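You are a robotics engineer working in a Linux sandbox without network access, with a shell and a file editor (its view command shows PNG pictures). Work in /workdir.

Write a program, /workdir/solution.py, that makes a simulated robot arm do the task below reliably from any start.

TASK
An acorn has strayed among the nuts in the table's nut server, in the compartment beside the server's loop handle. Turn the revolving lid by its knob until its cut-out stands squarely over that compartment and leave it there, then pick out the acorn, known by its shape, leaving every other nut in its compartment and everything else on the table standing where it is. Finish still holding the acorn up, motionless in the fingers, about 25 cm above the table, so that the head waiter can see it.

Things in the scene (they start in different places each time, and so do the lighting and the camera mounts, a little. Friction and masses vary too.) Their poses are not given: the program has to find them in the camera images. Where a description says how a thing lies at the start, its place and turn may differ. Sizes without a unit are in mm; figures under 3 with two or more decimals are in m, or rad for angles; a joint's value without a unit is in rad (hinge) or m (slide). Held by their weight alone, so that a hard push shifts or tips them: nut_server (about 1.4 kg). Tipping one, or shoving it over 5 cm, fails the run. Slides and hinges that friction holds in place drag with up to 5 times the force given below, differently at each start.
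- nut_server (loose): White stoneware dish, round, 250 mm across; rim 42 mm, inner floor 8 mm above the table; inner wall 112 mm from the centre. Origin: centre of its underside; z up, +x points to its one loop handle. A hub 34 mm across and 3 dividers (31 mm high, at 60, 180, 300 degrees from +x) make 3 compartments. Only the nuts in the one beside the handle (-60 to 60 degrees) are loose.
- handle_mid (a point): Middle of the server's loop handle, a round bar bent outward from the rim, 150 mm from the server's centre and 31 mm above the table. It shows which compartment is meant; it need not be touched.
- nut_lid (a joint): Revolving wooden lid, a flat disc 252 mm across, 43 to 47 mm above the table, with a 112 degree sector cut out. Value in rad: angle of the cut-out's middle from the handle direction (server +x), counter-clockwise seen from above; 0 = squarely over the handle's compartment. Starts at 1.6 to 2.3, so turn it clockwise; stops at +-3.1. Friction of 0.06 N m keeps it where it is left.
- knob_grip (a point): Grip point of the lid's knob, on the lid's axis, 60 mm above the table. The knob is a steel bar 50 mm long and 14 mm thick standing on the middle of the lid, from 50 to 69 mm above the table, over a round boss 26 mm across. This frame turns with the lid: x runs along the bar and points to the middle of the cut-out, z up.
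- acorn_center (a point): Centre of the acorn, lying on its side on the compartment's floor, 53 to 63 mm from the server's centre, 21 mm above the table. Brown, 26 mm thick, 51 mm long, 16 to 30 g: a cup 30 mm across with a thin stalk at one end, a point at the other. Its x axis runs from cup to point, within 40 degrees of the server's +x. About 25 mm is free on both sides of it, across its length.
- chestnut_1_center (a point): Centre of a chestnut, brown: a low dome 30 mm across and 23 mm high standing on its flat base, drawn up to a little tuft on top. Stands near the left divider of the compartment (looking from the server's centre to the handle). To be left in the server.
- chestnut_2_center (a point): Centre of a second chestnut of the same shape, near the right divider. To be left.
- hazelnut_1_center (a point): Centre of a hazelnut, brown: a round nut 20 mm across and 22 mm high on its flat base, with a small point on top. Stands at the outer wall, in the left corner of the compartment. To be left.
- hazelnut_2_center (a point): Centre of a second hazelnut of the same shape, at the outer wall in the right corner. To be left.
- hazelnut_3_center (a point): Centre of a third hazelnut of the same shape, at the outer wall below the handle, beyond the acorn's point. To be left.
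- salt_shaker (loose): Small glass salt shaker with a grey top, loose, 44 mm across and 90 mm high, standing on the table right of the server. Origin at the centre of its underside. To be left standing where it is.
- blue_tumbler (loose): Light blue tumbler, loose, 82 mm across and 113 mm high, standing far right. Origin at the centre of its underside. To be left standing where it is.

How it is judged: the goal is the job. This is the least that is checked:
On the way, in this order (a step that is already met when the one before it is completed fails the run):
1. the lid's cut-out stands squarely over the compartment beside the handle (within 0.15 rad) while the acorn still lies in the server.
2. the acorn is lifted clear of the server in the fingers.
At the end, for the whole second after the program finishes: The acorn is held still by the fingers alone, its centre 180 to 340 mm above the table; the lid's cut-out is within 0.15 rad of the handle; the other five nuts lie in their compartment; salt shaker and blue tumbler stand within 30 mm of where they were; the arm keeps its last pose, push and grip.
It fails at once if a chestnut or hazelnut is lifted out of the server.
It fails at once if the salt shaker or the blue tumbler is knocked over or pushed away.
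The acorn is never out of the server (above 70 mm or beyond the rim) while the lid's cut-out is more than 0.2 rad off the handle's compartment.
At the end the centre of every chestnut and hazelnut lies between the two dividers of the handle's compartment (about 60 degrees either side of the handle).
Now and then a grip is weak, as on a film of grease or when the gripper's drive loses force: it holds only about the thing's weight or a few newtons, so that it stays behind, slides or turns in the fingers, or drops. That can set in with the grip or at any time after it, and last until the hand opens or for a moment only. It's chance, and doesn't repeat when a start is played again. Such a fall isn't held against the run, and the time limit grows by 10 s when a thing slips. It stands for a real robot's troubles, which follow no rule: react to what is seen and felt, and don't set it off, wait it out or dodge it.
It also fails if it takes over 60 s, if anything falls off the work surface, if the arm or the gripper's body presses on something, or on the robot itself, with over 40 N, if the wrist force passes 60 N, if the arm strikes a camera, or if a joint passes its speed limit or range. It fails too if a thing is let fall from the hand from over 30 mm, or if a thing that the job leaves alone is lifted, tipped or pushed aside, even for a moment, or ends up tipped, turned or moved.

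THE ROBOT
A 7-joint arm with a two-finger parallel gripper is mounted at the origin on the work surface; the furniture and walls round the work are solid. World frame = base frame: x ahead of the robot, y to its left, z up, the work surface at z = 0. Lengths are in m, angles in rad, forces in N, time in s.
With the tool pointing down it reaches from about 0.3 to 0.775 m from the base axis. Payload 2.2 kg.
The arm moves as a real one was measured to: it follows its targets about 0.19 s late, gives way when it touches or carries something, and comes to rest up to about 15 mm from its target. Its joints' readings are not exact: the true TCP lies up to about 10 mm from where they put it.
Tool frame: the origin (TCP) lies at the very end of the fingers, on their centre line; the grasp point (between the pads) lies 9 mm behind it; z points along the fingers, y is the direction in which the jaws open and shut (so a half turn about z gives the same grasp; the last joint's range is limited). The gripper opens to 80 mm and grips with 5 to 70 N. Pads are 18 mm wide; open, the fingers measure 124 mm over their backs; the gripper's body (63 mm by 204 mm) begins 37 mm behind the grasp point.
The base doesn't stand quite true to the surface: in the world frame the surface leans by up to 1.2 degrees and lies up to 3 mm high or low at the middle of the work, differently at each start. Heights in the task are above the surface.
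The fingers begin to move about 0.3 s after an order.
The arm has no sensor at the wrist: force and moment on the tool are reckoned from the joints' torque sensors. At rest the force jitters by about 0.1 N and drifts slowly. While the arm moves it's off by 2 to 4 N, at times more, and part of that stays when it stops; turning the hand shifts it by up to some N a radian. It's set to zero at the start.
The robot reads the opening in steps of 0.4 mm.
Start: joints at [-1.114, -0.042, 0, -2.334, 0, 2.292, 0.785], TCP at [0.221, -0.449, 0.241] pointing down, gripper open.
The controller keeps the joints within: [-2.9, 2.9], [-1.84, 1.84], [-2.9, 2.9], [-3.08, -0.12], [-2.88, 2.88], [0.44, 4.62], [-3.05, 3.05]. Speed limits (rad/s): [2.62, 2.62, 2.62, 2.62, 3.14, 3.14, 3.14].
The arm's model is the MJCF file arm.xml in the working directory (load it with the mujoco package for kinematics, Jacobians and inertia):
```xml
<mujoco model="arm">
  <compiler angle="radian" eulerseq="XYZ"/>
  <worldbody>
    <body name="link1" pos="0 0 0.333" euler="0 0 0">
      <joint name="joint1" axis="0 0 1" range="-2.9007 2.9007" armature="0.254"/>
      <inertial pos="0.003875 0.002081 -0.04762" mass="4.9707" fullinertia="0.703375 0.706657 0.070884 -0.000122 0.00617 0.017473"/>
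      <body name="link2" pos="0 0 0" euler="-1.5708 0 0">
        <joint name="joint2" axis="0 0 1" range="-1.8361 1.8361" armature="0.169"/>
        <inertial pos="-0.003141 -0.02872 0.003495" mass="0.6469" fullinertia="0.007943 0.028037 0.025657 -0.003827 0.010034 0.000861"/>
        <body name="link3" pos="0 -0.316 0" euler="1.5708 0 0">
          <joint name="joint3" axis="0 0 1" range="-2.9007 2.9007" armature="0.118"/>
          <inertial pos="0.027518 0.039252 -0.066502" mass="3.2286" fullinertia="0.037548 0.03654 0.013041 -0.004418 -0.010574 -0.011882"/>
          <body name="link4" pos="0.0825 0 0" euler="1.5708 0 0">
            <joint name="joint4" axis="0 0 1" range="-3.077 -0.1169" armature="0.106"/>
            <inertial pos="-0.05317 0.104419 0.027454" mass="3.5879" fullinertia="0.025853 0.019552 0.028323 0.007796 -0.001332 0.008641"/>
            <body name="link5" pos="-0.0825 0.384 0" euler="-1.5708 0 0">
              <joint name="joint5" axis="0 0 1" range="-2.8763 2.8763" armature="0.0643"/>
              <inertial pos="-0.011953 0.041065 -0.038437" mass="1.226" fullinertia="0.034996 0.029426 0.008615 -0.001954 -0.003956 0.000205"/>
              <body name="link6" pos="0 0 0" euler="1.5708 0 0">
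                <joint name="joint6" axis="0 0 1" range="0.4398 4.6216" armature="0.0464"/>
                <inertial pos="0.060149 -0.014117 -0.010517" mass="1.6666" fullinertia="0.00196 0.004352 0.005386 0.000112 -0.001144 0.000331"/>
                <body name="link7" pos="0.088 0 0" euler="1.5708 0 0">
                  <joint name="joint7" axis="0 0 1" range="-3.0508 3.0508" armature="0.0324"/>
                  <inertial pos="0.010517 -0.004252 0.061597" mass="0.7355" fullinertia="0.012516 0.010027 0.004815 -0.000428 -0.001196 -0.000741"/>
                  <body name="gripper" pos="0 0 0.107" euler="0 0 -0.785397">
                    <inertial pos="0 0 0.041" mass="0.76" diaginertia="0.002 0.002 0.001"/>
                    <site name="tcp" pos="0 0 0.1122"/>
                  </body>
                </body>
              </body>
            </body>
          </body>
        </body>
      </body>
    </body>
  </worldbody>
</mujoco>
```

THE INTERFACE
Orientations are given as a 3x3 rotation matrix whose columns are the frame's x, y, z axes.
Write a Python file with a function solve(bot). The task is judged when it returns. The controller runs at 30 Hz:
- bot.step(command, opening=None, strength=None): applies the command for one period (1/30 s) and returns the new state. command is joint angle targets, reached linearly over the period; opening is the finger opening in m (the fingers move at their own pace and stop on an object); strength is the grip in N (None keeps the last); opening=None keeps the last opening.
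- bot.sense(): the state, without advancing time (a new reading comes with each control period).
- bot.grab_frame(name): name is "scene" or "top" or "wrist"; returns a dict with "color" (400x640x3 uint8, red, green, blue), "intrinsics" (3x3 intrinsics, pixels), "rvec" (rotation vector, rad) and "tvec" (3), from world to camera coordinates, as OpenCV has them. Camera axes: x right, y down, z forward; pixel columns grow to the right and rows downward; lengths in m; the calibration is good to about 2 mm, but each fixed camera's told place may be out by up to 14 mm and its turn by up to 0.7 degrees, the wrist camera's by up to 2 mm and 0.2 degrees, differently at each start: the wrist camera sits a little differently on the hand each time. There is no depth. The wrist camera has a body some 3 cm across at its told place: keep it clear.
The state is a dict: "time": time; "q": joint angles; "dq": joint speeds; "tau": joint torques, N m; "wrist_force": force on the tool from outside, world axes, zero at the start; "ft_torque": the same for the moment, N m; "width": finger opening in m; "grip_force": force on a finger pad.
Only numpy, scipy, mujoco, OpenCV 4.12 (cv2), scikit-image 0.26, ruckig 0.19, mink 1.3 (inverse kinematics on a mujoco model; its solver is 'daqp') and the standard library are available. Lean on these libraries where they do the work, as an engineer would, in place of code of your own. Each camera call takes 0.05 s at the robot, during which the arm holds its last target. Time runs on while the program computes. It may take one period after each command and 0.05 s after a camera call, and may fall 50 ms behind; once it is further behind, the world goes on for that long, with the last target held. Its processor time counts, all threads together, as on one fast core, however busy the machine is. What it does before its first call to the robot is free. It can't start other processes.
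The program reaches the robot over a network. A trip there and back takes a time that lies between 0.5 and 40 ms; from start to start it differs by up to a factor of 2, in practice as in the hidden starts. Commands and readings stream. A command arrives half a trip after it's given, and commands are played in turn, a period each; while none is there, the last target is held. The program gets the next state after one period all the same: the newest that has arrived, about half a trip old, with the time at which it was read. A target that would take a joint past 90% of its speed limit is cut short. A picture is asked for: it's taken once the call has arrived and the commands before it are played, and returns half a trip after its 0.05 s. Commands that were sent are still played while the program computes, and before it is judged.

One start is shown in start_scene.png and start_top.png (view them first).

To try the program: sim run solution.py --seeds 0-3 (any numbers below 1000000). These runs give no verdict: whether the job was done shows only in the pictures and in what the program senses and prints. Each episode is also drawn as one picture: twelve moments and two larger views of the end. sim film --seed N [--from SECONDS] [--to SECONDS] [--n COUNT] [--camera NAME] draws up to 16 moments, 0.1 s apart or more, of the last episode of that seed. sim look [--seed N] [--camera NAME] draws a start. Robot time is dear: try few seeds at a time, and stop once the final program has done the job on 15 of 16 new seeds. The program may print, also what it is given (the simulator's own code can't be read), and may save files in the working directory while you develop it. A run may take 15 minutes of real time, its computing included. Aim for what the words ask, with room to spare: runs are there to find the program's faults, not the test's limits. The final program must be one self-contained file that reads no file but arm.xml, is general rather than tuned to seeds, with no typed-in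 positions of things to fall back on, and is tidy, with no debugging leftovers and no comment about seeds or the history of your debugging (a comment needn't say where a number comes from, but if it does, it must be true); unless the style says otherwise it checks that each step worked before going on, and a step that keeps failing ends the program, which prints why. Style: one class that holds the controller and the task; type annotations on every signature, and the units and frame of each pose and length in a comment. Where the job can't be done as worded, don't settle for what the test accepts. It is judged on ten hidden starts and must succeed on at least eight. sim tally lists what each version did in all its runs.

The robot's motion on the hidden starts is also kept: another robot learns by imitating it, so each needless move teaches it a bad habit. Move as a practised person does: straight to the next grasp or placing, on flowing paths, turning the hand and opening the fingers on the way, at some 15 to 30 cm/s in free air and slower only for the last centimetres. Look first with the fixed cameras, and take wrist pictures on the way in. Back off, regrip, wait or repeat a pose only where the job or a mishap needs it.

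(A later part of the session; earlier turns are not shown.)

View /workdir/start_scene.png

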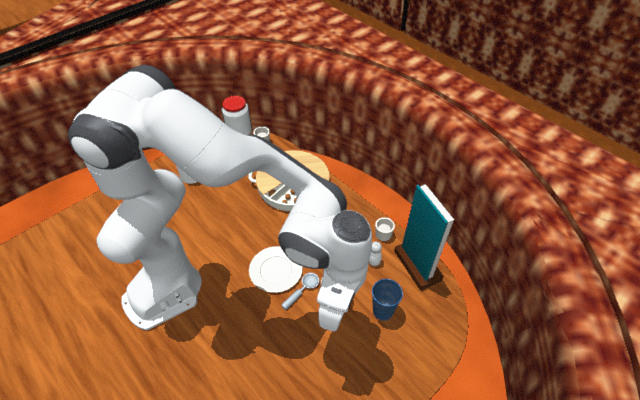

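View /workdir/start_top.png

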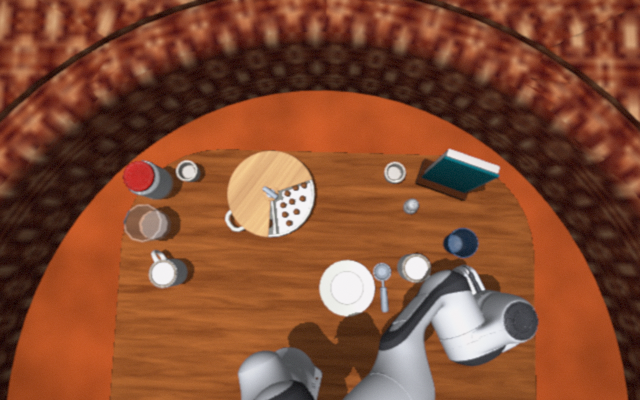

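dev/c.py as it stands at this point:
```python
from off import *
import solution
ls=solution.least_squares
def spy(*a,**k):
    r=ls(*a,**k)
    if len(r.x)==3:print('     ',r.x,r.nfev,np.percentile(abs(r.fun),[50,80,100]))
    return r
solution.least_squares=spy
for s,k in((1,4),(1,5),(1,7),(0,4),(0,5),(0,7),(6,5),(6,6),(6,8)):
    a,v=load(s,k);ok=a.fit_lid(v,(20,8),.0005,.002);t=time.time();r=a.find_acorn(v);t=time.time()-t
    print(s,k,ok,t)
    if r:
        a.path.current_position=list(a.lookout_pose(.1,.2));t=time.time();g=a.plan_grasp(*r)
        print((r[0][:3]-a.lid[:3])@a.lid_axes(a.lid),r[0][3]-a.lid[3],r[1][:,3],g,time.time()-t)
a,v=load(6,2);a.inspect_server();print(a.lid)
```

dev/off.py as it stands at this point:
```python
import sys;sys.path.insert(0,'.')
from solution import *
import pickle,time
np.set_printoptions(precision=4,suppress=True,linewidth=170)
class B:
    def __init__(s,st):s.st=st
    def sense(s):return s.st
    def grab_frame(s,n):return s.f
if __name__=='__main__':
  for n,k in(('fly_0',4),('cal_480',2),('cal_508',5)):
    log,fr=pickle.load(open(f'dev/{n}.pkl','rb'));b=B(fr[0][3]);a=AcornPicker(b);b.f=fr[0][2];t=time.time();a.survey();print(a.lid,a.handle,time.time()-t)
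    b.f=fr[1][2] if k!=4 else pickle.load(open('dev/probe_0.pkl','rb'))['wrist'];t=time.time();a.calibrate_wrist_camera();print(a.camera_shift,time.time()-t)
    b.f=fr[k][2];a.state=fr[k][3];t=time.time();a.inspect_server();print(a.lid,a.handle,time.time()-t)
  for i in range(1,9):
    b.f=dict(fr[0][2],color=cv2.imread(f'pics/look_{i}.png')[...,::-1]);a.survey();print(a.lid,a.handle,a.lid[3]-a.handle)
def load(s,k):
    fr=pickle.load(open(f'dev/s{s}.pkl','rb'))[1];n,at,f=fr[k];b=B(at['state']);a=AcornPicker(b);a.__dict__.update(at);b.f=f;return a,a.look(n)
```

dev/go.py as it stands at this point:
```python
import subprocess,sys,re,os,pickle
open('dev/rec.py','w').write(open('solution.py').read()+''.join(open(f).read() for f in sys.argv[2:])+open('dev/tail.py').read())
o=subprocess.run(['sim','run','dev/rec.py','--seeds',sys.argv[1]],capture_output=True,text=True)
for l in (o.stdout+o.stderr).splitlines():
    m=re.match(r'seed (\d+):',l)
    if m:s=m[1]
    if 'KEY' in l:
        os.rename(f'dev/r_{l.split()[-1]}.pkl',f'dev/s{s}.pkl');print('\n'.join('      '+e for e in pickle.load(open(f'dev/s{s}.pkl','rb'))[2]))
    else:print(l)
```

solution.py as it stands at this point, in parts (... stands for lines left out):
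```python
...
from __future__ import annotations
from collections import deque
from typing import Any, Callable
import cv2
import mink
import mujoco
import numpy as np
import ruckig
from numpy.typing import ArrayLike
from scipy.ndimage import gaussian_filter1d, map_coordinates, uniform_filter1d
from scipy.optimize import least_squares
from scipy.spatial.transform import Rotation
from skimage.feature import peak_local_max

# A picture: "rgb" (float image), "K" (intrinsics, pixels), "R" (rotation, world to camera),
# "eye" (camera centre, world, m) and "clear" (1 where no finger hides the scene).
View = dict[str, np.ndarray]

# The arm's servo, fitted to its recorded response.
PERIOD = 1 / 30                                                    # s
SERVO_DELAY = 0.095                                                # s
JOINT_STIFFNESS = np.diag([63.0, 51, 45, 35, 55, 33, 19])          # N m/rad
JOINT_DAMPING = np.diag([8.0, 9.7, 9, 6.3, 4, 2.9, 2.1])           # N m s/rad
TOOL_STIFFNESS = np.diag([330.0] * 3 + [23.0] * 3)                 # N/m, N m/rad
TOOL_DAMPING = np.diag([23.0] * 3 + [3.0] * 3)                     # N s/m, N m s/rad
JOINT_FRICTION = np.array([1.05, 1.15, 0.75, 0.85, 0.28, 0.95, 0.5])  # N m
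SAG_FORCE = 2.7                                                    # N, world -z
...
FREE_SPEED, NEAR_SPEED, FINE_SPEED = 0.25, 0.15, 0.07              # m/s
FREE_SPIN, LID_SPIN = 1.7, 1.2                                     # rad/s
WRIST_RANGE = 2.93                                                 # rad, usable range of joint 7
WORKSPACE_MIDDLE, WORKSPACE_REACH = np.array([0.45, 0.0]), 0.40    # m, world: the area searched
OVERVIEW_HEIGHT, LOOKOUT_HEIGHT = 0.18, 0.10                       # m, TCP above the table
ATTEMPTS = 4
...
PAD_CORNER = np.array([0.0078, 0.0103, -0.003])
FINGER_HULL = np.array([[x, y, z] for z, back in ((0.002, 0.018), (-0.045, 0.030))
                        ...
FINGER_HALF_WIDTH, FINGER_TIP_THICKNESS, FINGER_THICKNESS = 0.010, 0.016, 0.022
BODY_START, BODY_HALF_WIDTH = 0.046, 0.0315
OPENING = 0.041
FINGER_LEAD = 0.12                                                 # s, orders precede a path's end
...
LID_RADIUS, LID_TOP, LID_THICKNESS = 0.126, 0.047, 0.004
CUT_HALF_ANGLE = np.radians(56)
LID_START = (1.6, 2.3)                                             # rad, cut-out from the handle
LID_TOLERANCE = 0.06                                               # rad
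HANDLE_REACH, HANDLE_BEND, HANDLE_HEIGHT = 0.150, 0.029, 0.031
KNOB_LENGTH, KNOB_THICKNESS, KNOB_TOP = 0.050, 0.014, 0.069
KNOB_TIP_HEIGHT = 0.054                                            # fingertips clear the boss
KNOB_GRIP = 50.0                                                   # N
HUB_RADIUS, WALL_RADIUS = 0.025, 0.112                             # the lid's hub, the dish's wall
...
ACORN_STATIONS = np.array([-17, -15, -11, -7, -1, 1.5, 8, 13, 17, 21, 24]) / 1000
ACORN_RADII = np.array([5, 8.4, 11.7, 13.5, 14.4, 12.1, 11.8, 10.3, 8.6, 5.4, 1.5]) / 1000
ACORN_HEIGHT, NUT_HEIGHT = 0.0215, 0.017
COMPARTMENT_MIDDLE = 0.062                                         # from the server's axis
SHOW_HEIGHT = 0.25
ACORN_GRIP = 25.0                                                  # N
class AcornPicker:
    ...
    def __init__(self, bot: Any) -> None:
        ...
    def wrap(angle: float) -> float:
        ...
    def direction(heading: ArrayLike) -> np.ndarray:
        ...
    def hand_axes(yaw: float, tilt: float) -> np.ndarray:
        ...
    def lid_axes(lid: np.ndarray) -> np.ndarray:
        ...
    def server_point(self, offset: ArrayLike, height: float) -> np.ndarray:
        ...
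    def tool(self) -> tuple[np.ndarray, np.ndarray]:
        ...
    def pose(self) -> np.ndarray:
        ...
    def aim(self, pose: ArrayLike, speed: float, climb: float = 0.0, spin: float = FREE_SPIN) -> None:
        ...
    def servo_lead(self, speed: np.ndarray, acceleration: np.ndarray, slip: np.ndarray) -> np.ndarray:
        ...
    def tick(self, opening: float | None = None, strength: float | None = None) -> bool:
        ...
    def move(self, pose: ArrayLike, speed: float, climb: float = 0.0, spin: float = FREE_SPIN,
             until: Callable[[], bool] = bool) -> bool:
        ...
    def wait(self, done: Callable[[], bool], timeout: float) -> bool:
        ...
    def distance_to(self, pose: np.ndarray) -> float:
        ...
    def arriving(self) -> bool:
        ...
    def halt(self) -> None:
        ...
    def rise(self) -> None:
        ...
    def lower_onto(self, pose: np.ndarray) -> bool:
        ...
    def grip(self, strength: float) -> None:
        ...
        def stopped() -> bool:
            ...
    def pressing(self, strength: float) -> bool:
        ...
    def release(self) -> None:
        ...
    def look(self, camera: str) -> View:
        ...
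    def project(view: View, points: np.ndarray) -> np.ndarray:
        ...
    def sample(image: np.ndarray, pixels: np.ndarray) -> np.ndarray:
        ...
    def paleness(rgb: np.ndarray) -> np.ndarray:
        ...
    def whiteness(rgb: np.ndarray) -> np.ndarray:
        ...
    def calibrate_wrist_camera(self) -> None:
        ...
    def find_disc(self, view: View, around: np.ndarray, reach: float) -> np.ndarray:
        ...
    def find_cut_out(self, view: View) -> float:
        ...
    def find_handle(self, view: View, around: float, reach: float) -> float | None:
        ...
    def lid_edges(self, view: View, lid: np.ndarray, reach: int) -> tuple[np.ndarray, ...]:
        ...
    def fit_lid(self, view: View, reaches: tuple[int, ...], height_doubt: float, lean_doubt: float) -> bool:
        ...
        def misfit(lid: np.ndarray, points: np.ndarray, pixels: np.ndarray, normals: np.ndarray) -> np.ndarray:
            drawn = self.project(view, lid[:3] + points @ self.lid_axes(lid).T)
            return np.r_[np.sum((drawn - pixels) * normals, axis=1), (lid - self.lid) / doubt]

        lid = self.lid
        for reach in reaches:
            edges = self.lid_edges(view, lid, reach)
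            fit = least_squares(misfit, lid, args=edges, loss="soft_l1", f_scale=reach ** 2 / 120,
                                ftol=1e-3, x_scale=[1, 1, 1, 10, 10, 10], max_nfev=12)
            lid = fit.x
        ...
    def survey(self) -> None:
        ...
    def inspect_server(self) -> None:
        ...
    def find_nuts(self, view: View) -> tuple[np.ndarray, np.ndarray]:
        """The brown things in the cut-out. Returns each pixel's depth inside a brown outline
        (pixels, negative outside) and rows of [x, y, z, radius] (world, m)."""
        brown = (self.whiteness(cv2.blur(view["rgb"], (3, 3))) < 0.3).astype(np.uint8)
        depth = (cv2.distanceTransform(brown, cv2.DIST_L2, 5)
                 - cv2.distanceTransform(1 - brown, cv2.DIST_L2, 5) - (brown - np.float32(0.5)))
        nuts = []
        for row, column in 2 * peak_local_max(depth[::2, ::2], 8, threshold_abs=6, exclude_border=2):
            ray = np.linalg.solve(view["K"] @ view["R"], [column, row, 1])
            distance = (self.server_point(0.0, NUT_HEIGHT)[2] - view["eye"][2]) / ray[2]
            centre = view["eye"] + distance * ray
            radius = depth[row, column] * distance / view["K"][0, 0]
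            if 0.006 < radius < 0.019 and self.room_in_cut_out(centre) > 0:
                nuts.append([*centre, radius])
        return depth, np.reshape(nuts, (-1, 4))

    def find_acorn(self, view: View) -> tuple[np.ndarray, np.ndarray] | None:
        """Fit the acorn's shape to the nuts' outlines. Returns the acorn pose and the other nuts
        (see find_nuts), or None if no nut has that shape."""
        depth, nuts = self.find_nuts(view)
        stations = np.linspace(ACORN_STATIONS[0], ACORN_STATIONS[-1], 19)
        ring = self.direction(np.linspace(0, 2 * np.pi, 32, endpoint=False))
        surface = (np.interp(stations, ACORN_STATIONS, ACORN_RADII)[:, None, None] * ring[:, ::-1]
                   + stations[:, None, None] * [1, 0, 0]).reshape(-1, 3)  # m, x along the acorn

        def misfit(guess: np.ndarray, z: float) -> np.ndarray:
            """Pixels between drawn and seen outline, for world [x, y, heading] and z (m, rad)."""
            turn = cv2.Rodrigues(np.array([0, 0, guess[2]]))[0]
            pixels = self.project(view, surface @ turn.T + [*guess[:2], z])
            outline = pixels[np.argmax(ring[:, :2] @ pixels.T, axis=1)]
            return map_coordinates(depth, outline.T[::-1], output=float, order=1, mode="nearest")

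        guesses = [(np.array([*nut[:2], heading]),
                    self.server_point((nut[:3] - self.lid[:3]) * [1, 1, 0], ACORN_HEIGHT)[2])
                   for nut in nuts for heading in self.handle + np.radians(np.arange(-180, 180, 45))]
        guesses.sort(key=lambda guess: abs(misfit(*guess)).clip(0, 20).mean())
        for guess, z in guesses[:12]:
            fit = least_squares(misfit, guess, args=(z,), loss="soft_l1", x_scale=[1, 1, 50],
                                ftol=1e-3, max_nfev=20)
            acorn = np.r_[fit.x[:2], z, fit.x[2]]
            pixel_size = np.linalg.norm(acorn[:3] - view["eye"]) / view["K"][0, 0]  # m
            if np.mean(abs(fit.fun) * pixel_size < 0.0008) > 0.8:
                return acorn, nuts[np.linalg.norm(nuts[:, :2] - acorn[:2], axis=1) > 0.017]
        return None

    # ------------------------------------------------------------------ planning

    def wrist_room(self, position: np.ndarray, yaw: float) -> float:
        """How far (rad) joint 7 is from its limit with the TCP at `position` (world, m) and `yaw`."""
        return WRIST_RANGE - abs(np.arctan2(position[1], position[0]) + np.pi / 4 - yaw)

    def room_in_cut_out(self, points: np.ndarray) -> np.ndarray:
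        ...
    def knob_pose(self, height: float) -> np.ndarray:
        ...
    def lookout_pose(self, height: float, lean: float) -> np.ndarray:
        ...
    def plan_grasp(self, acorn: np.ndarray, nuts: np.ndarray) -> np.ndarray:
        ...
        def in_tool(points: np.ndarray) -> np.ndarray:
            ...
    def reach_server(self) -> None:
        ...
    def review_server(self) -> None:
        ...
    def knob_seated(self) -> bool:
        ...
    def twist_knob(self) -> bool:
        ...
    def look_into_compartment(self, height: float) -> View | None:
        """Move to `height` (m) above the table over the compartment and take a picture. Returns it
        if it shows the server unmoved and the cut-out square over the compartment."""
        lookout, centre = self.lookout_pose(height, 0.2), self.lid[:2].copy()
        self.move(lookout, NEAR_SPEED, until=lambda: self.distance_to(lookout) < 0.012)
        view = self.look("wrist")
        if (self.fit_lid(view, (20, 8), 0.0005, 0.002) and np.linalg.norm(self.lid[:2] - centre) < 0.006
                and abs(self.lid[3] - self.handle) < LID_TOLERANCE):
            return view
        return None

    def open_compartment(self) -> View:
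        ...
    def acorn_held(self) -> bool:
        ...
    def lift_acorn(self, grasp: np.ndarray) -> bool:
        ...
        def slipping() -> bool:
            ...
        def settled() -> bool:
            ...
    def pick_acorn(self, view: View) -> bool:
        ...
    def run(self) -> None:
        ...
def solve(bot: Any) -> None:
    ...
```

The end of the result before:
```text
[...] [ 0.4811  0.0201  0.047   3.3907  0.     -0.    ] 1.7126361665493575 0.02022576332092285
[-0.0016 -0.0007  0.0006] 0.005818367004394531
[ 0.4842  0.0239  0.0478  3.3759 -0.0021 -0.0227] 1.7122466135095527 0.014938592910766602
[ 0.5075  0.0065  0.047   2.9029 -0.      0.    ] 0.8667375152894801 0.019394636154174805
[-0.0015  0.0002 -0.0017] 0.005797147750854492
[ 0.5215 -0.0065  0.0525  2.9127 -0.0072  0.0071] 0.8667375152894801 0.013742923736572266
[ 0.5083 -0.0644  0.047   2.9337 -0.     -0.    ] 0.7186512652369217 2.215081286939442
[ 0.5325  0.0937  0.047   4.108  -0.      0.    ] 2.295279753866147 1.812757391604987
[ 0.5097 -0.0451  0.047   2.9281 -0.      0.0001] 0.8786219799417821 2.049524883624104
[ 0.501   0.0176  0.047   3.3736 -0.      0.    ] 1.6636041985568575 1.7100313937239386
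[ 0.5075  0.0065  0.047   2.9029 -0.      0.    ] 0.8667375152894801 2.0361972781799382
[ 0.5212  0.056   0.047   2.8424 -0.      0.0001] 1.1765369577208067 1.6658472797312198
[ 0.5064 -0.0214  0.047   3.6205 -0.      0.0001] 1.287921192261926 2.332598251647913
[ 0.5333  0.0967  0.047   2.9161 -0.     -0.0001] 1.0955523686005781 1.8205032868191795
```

```bash
cd /workdir; cat > dev/ed.py <<'E'
def rep(a,b):
    s=open('solution.py').read();assert s.count(a)==1,a;open('solution.py','w').write(s.replace(a,b))
def between(a,b,new):
    s=open('solution.py').read();i=s.index(a);j=s.index(b,i);open('solution.py','w').write(s[:i]+new+s[j:])
E
PYTHONPATH=dev python - <<'E'
from ed import *
rep('''        brown = (self.whiteness(cv2.blur(view["rgb"], (3, 3))) < 0.3).astype(np.uint8)
''','''        rgb = cv2.GaussianBlur(view["rgb"], (0, 0), 0.6)
        blueness = rgb[..., 2] / rgb[..., 0]
        floor = np.linspace(0.04, 0.1, 15)[:, None, None] * self.direction(self.lid[3] + np.linspace(-0.7, 0.7, 25))
        dish = np.percentile(self.sample(blueness, self.project(view, self.server_point(floor, NUT_HEIGHT))), 80)
        brown = (blueness < 0.8 * dish).astype(np.uint8)
''')
between("        for guess, z in guesses[:12]","    # ------------------------------------------------------------------ planning",'''        acorn, least = None, 0.0014                                # m, RMS misfit to beat
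        for guess, z in guesses[:12]:
            fit = least_squares(misfit, guess, args=(z,), loss="soft_l1", f_scale=2.0,
                                x_scale=[1, 1, 50], ftol=1e-3, max_nfev=20)
            pose = np.r_[fit.x[:2], z, fit.x[2]]
            error = np.sqrt(np.mean(fit.fun ** 2)) * np.linalg.norm(pose[:3] - view["eye"]) / view["K"][0, 0]
            if error < least:
                acorn, least = pose, error
            if least < 0.0006:
                break
        if acorn is None:
            return None
        return acorn, nuts[np.linalg.norm(nuts[:, :2] - acorn[:2], axis=1) > 0.017]

''')
rep("abs(misfit(*guess)).clip(0, 20).mean())","np.sum(misfit(*guess) ** 2))")
rep('''            outline = pixels[np.argmax(ring[:, :2] @ pixels.T, axis=1)]
''','''            outline = softmax(ring[:, :2] @ pixels.T / 0.15, axis=1) @ pixels  # outermost all round
''')
rep("from skimage","from scipy.special import softmax\nfrom skimage")
between("            fit = least_squares(misfit, lid, args=edges","            lid = fit.x",'''            fit = least_squares(misfit, lid, args=edges, loss="cauchy" if reach == reaches[-1] else "soft_l1",
                                f_scale=reach / 10, x_scale=[1, 1, 1, 10, 10, 10], ftol=1e-4, max_nfev=12)
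''')
rep("self.fit_lid(view, (20, 8), 0.0005","self.fit_lid(view, (20, 6), 0.0005")
E
python dev/c.py; python dev/off.py | tail -8; python dev/go.py 0-3
```

```text
      [0.4626 0.1225 2.3764] 11 [0.6208 0.886  1.6771]
1 4 True 0.022089481353759766
[ 0.0565  0.0054 -0.0255] 0.04909866001635654 [0.014  0.0139 0.0091 0.0079 0.0077] [ 0.4632  0.1219  0.019  -0.7652 -0.16  ] 0.0020639896392822266
      [0.4622 0.1228 2.3729] 13 [1.228  1.7742 2.592 ]
1 5 True 0.02142930030822754
[ 0.0563  0.0055 -0.0255] 0.04385479576867635 [0.0141 0.0141 0.0094] [ 0.4628  0.1221  0.0189 -0.7687 -0.16  ] 0.0018763542175292969
      [0.4625 0.1194 2.3543] 6 [0.6709 1.2468 5.1132]
      [ 0.4594  0.1221 -1.101 ] 14 [1.434  2.7249 3.5734]
      [ 0.4593  0.1229 -0.2892] 11 [1.7275 3.4151 5.074 ]
      [0.4592 0.1215 5.3025] 11 [1.4027 2.5319 3.8631]
      [0.4625 0.1194 2.3543] 9 [0.6709 1.2468 5.1132]
      [0.4625 0.1194 2.3527] 8 [0.6753 1.2537 5.1104]
      [0.4613 0.1161 0.7746] 11 [5.6455 7.8628 9.1215]
      [0.4885 0.1769 0.1349] 11 [ 2.0887  6.5965 12.1541]
      [ 0.4883  0.1712 -0.8844] 8 [ 3.5222  7.3681 12.2242]
      [0.4652 0.1218 3.9088] 6 [5.099  8.2227 9.2093]
      [0.4129 0.1061 4.5206] 12 [ 2.1662  6.9022 11.9632]
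      [ 0.4186  0.1077 -0.8577] 12 [ 2.3367  6.2188 12.0497]
1 7 True 0.08137154579162598
[ 0.0572  0.0057 -0.0255] 0.03202690874423997 [0.0089 0.0086 0.0087] [ 0.4632  0.1187  0.0185 -0.7889 -0.16  ] 0.0018057823181152344
      [ 0.5153  0.0336 -0.0791] 8 [ 1.3823  5.1109 16.2616]
      [ 0.5491 -0.0094  0.7351] 15 [1.3166 2.4984 4.05  ]
      [ 0.5943 -0.05    1.2082] 7 [ 2.1029  8.674  15.7756]
      [ 0.5492 -0.0096  0.9083] 6 [0.8436 2.4949 3.6231]
      [ 0.5508 -0.0079 -2.3009] 8 [2.1522 4.035  7.0035]
      [ 0.5492 -0.0094  0.7595] 17 [1.5342 2.3276 3.2621]
      [ 0.5952 -0.0497  0.9401] 13 [ 1.5808  6.8351 16.612 ]
      [0.514  0.0348 0.5996] 13 [ 2.2378  7.4008 15.7826]
      [ 0.5136  0.0344 -2.5199] 10 [ 6.1041  9.6099 11.6492]
      [ 0.5944 -0.0493 -1.9185] 12 [ 4.9042  7.2266 10.0057]
      [0.5144 0.0342 3.371 ] 11 [5.4041 8.2885 9.9642]
      [ 0.5943 -0.0494 -1.9179] 13 [4.8735 7.3582 9.8258]
0 4 True 0.0944972038269043
[ 0.0616  0.0031 -0.0256] -0.02487009149797126 [0.0132 0.0132 0.01   0.0093 0.0097] [ 0.5485 -0.01    0.0239  0.7595  0.16  ] 0.0018227100372314453
      [ 0.5494 -0.0084  0.7871] 16 [2.1187 2.7191 4.2527]
      [ 0.5174  0.0347 -0.0566] 9 [ 1.7649  9.9996 26.0673]
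      [ 0.5494 -0.0084  0.7884] 6 [2.071  2.6685 4.2847]
      [ 0.5457 -0.0111  0.2203] 18 [ 5.9164  8.5883 16.7833]
      [ 0.5939 -0.0464  1.5273] 15 [ 1.9918  9.8737 20.6238]
      [ 0.5503 -0.0076 -2.3615] 8 [2.4476 4.5654 8.8542]
      [0.5165 0.0362 0.6495] 14 [ 2.7611 12.1062 22.7623]
      [ 0.5128  0.0345 -2.7878] 10 [ 5.1116 12.4932 14.5708]
      [ 0.595  -0.0483  0.9485] 13 [ 4.1193  8.8016 19.922 ]
      [0.513  0.0344 3.4904] 13 [ 5.4588 12.2667 14.1591]
      [ 0.5933 -0.0508 -1.8899] 6 [ 4.7199 10.7758 14.1741]
      [ 0.5923 -0.0521 -2.1507] 9 [ 3.5602 14.8815 17.7851]
0 5 True 0.09169387817382812
[ 0.062   0.0033 -0.0256] 8.065771007159661e-05 [0.0132 0.0131 0.0102 0.0098 0.0092] [ 0.5487 -0.0091  0.024   0.7871  0.16  ] 0.0018000602722167969
      [ 0.5052  0.029  -2.3278] 8 [ 0.6441  1.7192 10.5201]
      [0.505  0.0313 2.9864] 5 [1.4115 4.4376 8.0821]
      [0.5044 0.0308 0.1961] 10 [1.4075 4.4939 5.8404]
      [ 0.5877 -0.0589 -2.5011] 7 [ 0.6034  1.2585 11.1819]
      [ 0.5901 -0.0592 -1.5683] 7 [1.496  4.8028 7.7568]
      [ 0.5903 -0.0539  1.4746] 7 [ 0.6407  1.7848 11.243 ]
      [ 0.548  -0.0103  0.854 ] 9 [0.5469 0.8656 1.6502]
0 7 True 0.04566669464111328
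[ 0.0614  0.0029 -0.0256] 0.07291033478101738 [0.0137 0.0134 0.0087 0.0087] [ 0.5474 -0.011   0.0229  0.854   0.16  ] 0.0018341541290283203
      [0.4931 0.0298 1.4574] 6 [1.0953 2.1415 4.1248]
      [0.5536 0.0264 2.1179] 7 [ 1.9375  8.2832 15.2875]
      [0.4933 0.0302 1.5756] 9 [1.298  1.828  4.0226]
      [0.443  0.0462 0.6574] 11 [ 2.9059  6.0776 14.6505]
      [ 0.4932  0.0323 -1.6178] 10 [2.3025 3.6204 7.1688]
      [0.5554 0.0267 1.4595] 9 [ 1.7593  7.7755 16.7554]
      [0.4934 0.0301 1.5339] 8 [1.3102 1.9813 4.1033]
      [ 0.4423  0.0476 -1.9158] 13 [ 5.1162  8.1902 13.6433]
      [ 0.5547  0.0257 -1.3382] 12 [5.1168 8.3702 9.9606]
      [0.4422 0.0476 1.2306] 9 [ 1.73    7.8632 16.8357]
      [ 0.5547  0.0259 -1.3418] 9 [ 5.1029  8.2575 10.2519]
      [0.4433 0.0479 4.031 ] 19 [ 4.7451  7.7051 10.2356]
6 5 True 0.08858442306518555
[ 0.059   0.0037 -0.0255] 0.19961143557803207 [0.0131 0.0132 0.0098 0.0098 0.0092] [0.4933 0.0292 0.0227 1.5756 0.16  ] 0.0018258094787597656
      [0.4932 0.0305 1.6425] 12 [1.2838 3.1937 3.7388]
      [0.4932 0.0306 1.6103] 12 [1.6334 2.8022 4.3963]
      [0.5523 0.0296 2.122 ] 8 [ 1.8718 11.4603 26.3542]
      [0.4446 0.0488 0.5489] 11 [ 1.8492  9.816  20.0625]
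      [0.493  0.0303 1.4593] 11 [1.7294 2.5934 5.5643]
      [0.5542 0.0306 1.5247] 10 [ 2.3048  9.9235 27.3387]
      [ 0.4932  0.032  -1.5721] 10 [2.2818 4.2655 8.498 ]
      [ 0.5539  0.027  -1.1371] 9 [ 6.25   10.3539 18.431 ]
      [ 0.5546  0.025  -1.4043] 12 [ 4.8162 12.8071 17.0407]
      [0.443  0.0495 1.2508] 11 [ 2.5744  9.9862 19.2866]
      [ 0.4417  0.0465 -2.1923] 14 [ 5.3848 10.5967 13.3055]
      [0.4417 0.0465 4.0904] 11 [ 5.3833 10.6201 13.3291]
6 6 True 0.08633804321289062
[ 0.0588  0.0039 -0.0255] 0.26406525528286817 [0.0133 0.0132 0.0102 0.0097 0.0089] [0.4933 0.0295 0.0227 1.6425 0.16  ] 0.002045869827270508
      [ 0.4378  0.0359 -1.6169] 7 [ 0.8114  1.0651 10.5773]
      [ 0.5568  0.0156 -0.8095] 7 [1.0601 2.9673 8.9004]
      [0.4364 0.0378 3.7727] 7 [1.4109 4.8812 7.7947]
      [0.5537 0.0197 2.1488] 4 [ 0.9942  2.3478 11.4006]
      [0.4921 0.0273 1.5319] 9 [0.4075 0.9878 1.5297]
6 8 True 0.03476142883300781
[ 0.0583  0.0039 -0.0255] 0.15924627565329996 [0.0137 0.0135 0.0087 0.0086] [0.4921 0.0264 0.0216 1.5319 0.16  ] 0.0017900466918945312
[ 0.4848 -0.0282  0.0528  3.6632 -0.0136  0.0131]
[ 0.5082 -0.0645  0.047   2.936  -0.     -0.    ] 0.7183380018931242 2.217636769285395
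[ 0.5327  0.0938  0.047   4.1101 -0.      0.    ] 2.2971581857255505 1.812961529730455
[ 0.5084 -0.045   0.047   2.9027 -0.      0.0001] 0.8697046957091707 2.0330249473698516
[ 0.5009  0.0175  0.047   3.3779 -0.      0.    ] 1.6633312032597194 1.7145731566871827
[ 0.5074  0.0065  0.047   2.9015 -0.      0.    ] 0.8663992542407519 2.0351103535717585
[ 0.5223  0.0567  0.047   2.8556 -0.      0.0001] 1.1820182227845275 1.6736176936887195
[ 0.506  -0.0203  0.047   3.6319 -0.      0.0001] 1.2804043449414093 2.351446564577401
[ 0.5338  0.0966  0.047   2.9126  0.     -0.    ] 1.099072623915276 1.813481695336567
seed 0: ran (13.89 s, 0.06 s of it while the program computed)
  peaks (forces smoothed over 0.04 s; joint_speed as a share of its limit): {'wrist_N': 6.7, 'joint_speed': 0.41}
  printed:
    The lid is square over the compartment and the acorn is held up.
      0.00 fit_lid True [ 0.5139 -0.0454  0.047   2.9466  0.     -0.    ] cpu=0.012
      0.00 find_handle 0.7663342828735632 2.946634917885176 cpu=0.000
      0.00 survey None  cpu=0.048
      0.00 calibrate_wrist_camera None [-2.2731 -1.8427 -0.2347] cpu=0.013
      2.71 fit_lid True [ 0.507  -0.0548  0.0535  2.942  -0.0034  0.0059] cpu=0.015
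      2.71 find_handle 0.779106500396729 2.941957717080306 cpu=0.000
      3.57 fit_lid True [ 0.5077 -0.0539  0.054   2.9456 -0.0027  0.0061] cpu=0.012
      4.36 lower_onto True  cpu=0.039
      5.09 grip None [ 0.1772  0.5011 -0.2423] cpu=0.038
      7.76 release None  cpu=0.022
      8.46 fit_lid True [ 0.5058 -0.0546  0.0542  0.7838 -0.0019 -0.0165] cpu=0.011
      8.46 find_acorn (array([ 0.5484, -0.0095,  0.0292,  0.7473]), array([[ 0.5074,  0.0337,  0.0242,  0.0135],
       [ 0.5928, -0.0568,  0.0242,  0.0134],
       [ 0.6026, -0.0255,  0.0242,  0.0101],
       [ 0.5817,  0.0136,  0.0242,  0.0096],
       [ 0.5372,  0.0405,  0.0242,  0.0097]]))  cpu=0.098
      8.46 plan_grasp [ 0.5477 -0.0102  0.0233  0.7473  0.16  ]  cpu=0.000
      10.22 lower_onto True  cpu=0.061
      10.85 grip None [-0.2155  0.5656  0.1016] cpu=0.036
seed 1: ran (13.31 s)
  peaks (forces smoothed over 0.04 s; joint_speed as a share of its limit): {'wrist_N': 4.73, 'joint_speed': 0.42}
  printed:
    The lid is square over the compartment and the acorn is held up.
      0.00 fit_lid True [ 0.491   0.1065  0.047   4.1279 -0.      0.    ] cpu=0.012
      0.00 find_handle 2.3117801642813918 4.127857520531534 cpu=0.006
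      0.00 survey None  cpu=0.066
      0.00 calibrate_wrist_camera None [-0.0142 -1.4688 -0.239 ] cpu=0.007
      2.58 fit_lid True [ 0.5055  0.0838  0.0496  4.1335 -0.0114  0.0153] cpu=0.014
      2.58 find_handle 2.3184374295290375 4.133488988169493 cpu=0.000
      3.47 fit_lid True [ 0.505   0.0843  0.0499  4.1331 -0.0122  0.0097] cpu=0.007
      4.27 lower_onto True  cpu=0.043
      5.00 grip None [-0.2615  0.1473 -0.3103] cpu=0.036
      7.37 release None  cpu=0.026
      8.07 fit_lid True [ 0.5056  0.0848  0.0501  2.3249 -0.0011  0.01  ] cpu=0.010
      8.07 find_acorn (array([0.4628, 0.1222, 0.025 , 2.3342]), array([[0.4198, 0.0839, 0.0201, 0.0141],
       [0.5108, 0.1709, 0.0201, 0.014 ],
       [0.4399, 0.1623, 0.0201, 0.0094],
       [0.4124, 0.1184, 0.0201, 0.0084],
       [0.4792, 0.1794, 0.0201, 0.0081]]))  cpu=0.020
      8.07 plan_grasp [ 0.4635  0.1215  0.0191 -0.8074 -0.16  ]  cpu=0.003
      9.37 lower_onto True  cpu=0.038
      10.00 grip None [-0.1401  0.5586 -0.5362] cpu=0.039
seed 2: ran (13.53 s)
  peaks (forces smoothed over 0.04 s; joint_speed as a share of its limit): {'wrist_N': 6.27, 'joint_speed': 0.41}
  printed:
    The lid is square over the compartment and the acorn is held up.
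      0.00 fit_lid True [ 0.5027 -0.0373  0.047   2.9254  0.     -0.    ] cpu=0.011
      0.00 find_handle 0.9069791042229326 2.925375869713076 cpu=0.004
      0.00 survey None  cpu=0.053
      0.00 calibrate_wrist_camera None [-1.6803 -2.1082 -1.2094] cpu=0.010
      2.71 fit_lid True [ 0.4926 -0.0477  0.0508  2.9236  0.0074  0.0036] cpu=0.012
      2.71 find_handle 0.9115405684922149 2.9236301291073508 cpu=0.000
      3.60 fit_lid True [ 0.4921 -0.0466  0.0519  2.9265  0.0075  0.0033] cpu=0.011
      4.37 lower_onto True  cpu=0.040
      5.10 grip None [ 0.0068 -0.2917 -0.2705] cpu=0.041
      7.63 release None  cpu=0.026
      8.33 fit_lid True [ 0.492  -0.0483  0.0515  0.9139  0.0076 -0.0241] cpu=0.008
      8.33 find_acorn (array([ 0.5308, -0.0008,  0.0271,  0.5726]), array([[ 0.4828,  0.0387,  0.0215,  0.0131],
       [ 0.5799, -0.0392,  0.0215,  0.0132],
       [ 0.5577,  0.0299,  0.0215,  0.0093],
       [ 0.5108,  0.051 ,  0.0215,  0.0097],
       [ 0.5855, -0.0067,  0.0215,  0.0095]]))  cpu=0.084
      8.33 plan_grasp [ 0.53   -0.0014  0.0212  0.5726  0.16  ]  cpu=0.004
      9.89 lower_onto True  cpu=0.036
      10.53 grip None [ 0.1853  0.285  -0.2526] cpu=0.033
seed 3: ran (12.87 s)
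  peaks (forces smoothed over 0.04 s; joint_speed as a share of its limit): {'wrist_N': 6.89, 'joint_speed': 0.39}
  printed:
    The lid is square over the compartment and the acorn is held up.
      0.00 fit_lid True [ 0.4812  0.0201  0.047   3.3902  0.     -0.    ] cpu=0.012
      0.00 find_handle 1.713475590263 3.3901538376370484 cpu=0.000
      0.00 survey None  cpu=0.048
      0.00 calibrate_wrist_camera None [-1.6076 -0.7201  0.5915] cpu=0.009
      2.24 fit_lid True [ 0.4836  0.0244  0.0477  3.3766 -0.0024 -0.0235] cpu=0.014
      2.24 find_handle 1.7104005839310032 3.376640964658833 cpu=0.000
      3.17 fit_lid True [ 0.4841  0.0253  0.0482  3.3775 -0.0028 -0.0237] cpu=0.008
      3.93 lower_onto True  cpu=0.039
      4.67 grip None [ 0.1508  0.1648 -0.1999] cpu=0.039
      6.93 release None  cpu=0.023
      7.63 fit_lid True [ 0.485   0.025   0.0488  1.7253 -0.0026 -0.0274] cpu=0.008
      7.63 find_acorn (array([0.4757, 0.0796, 0.023 , 2.0368]), array([[0.5384, 0.0919, 0.0189, 0.0144],
       [0.4173, 0.0722, 0.0189, 0.0139],
       [0.4685, 0.1245, 0.0189, 0.0093],
       [0.4296, 0.1048, 0.0189, 0.0085],
       [0.5189, 0.1164, 0.0189, 0.0073]]))  cpu=0.020
      7.63 plan_grasp [ 0.4763  0.0783  0.0172 -1.1048 -0.24  ]  cpu=0.004
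      9.16 lower_onto True  cpu=0.033
      9.79 grip None [-0.1312  0.7061 -0.6038] cpu=0.034
seed 0 drawn, picture: /workdir/pics/film_13_0.png
seed 1 drawn, picture: /workdir/pics/film_13_1.png
seed 2 drawn, picture: /workdir/pics/film_13_2.png
seed 3 drawn, picture: /workdir/pics/film_13_3.png
4 run
```

View /workdir/pics/film_13_3.png

```bash
cd /workdir; cp $(sim film --seed 2 --from 8.5 --to 13 --n 12 --camera wrist | grep -o '/workdir.*png') m.png
```

View /workdir/m.png

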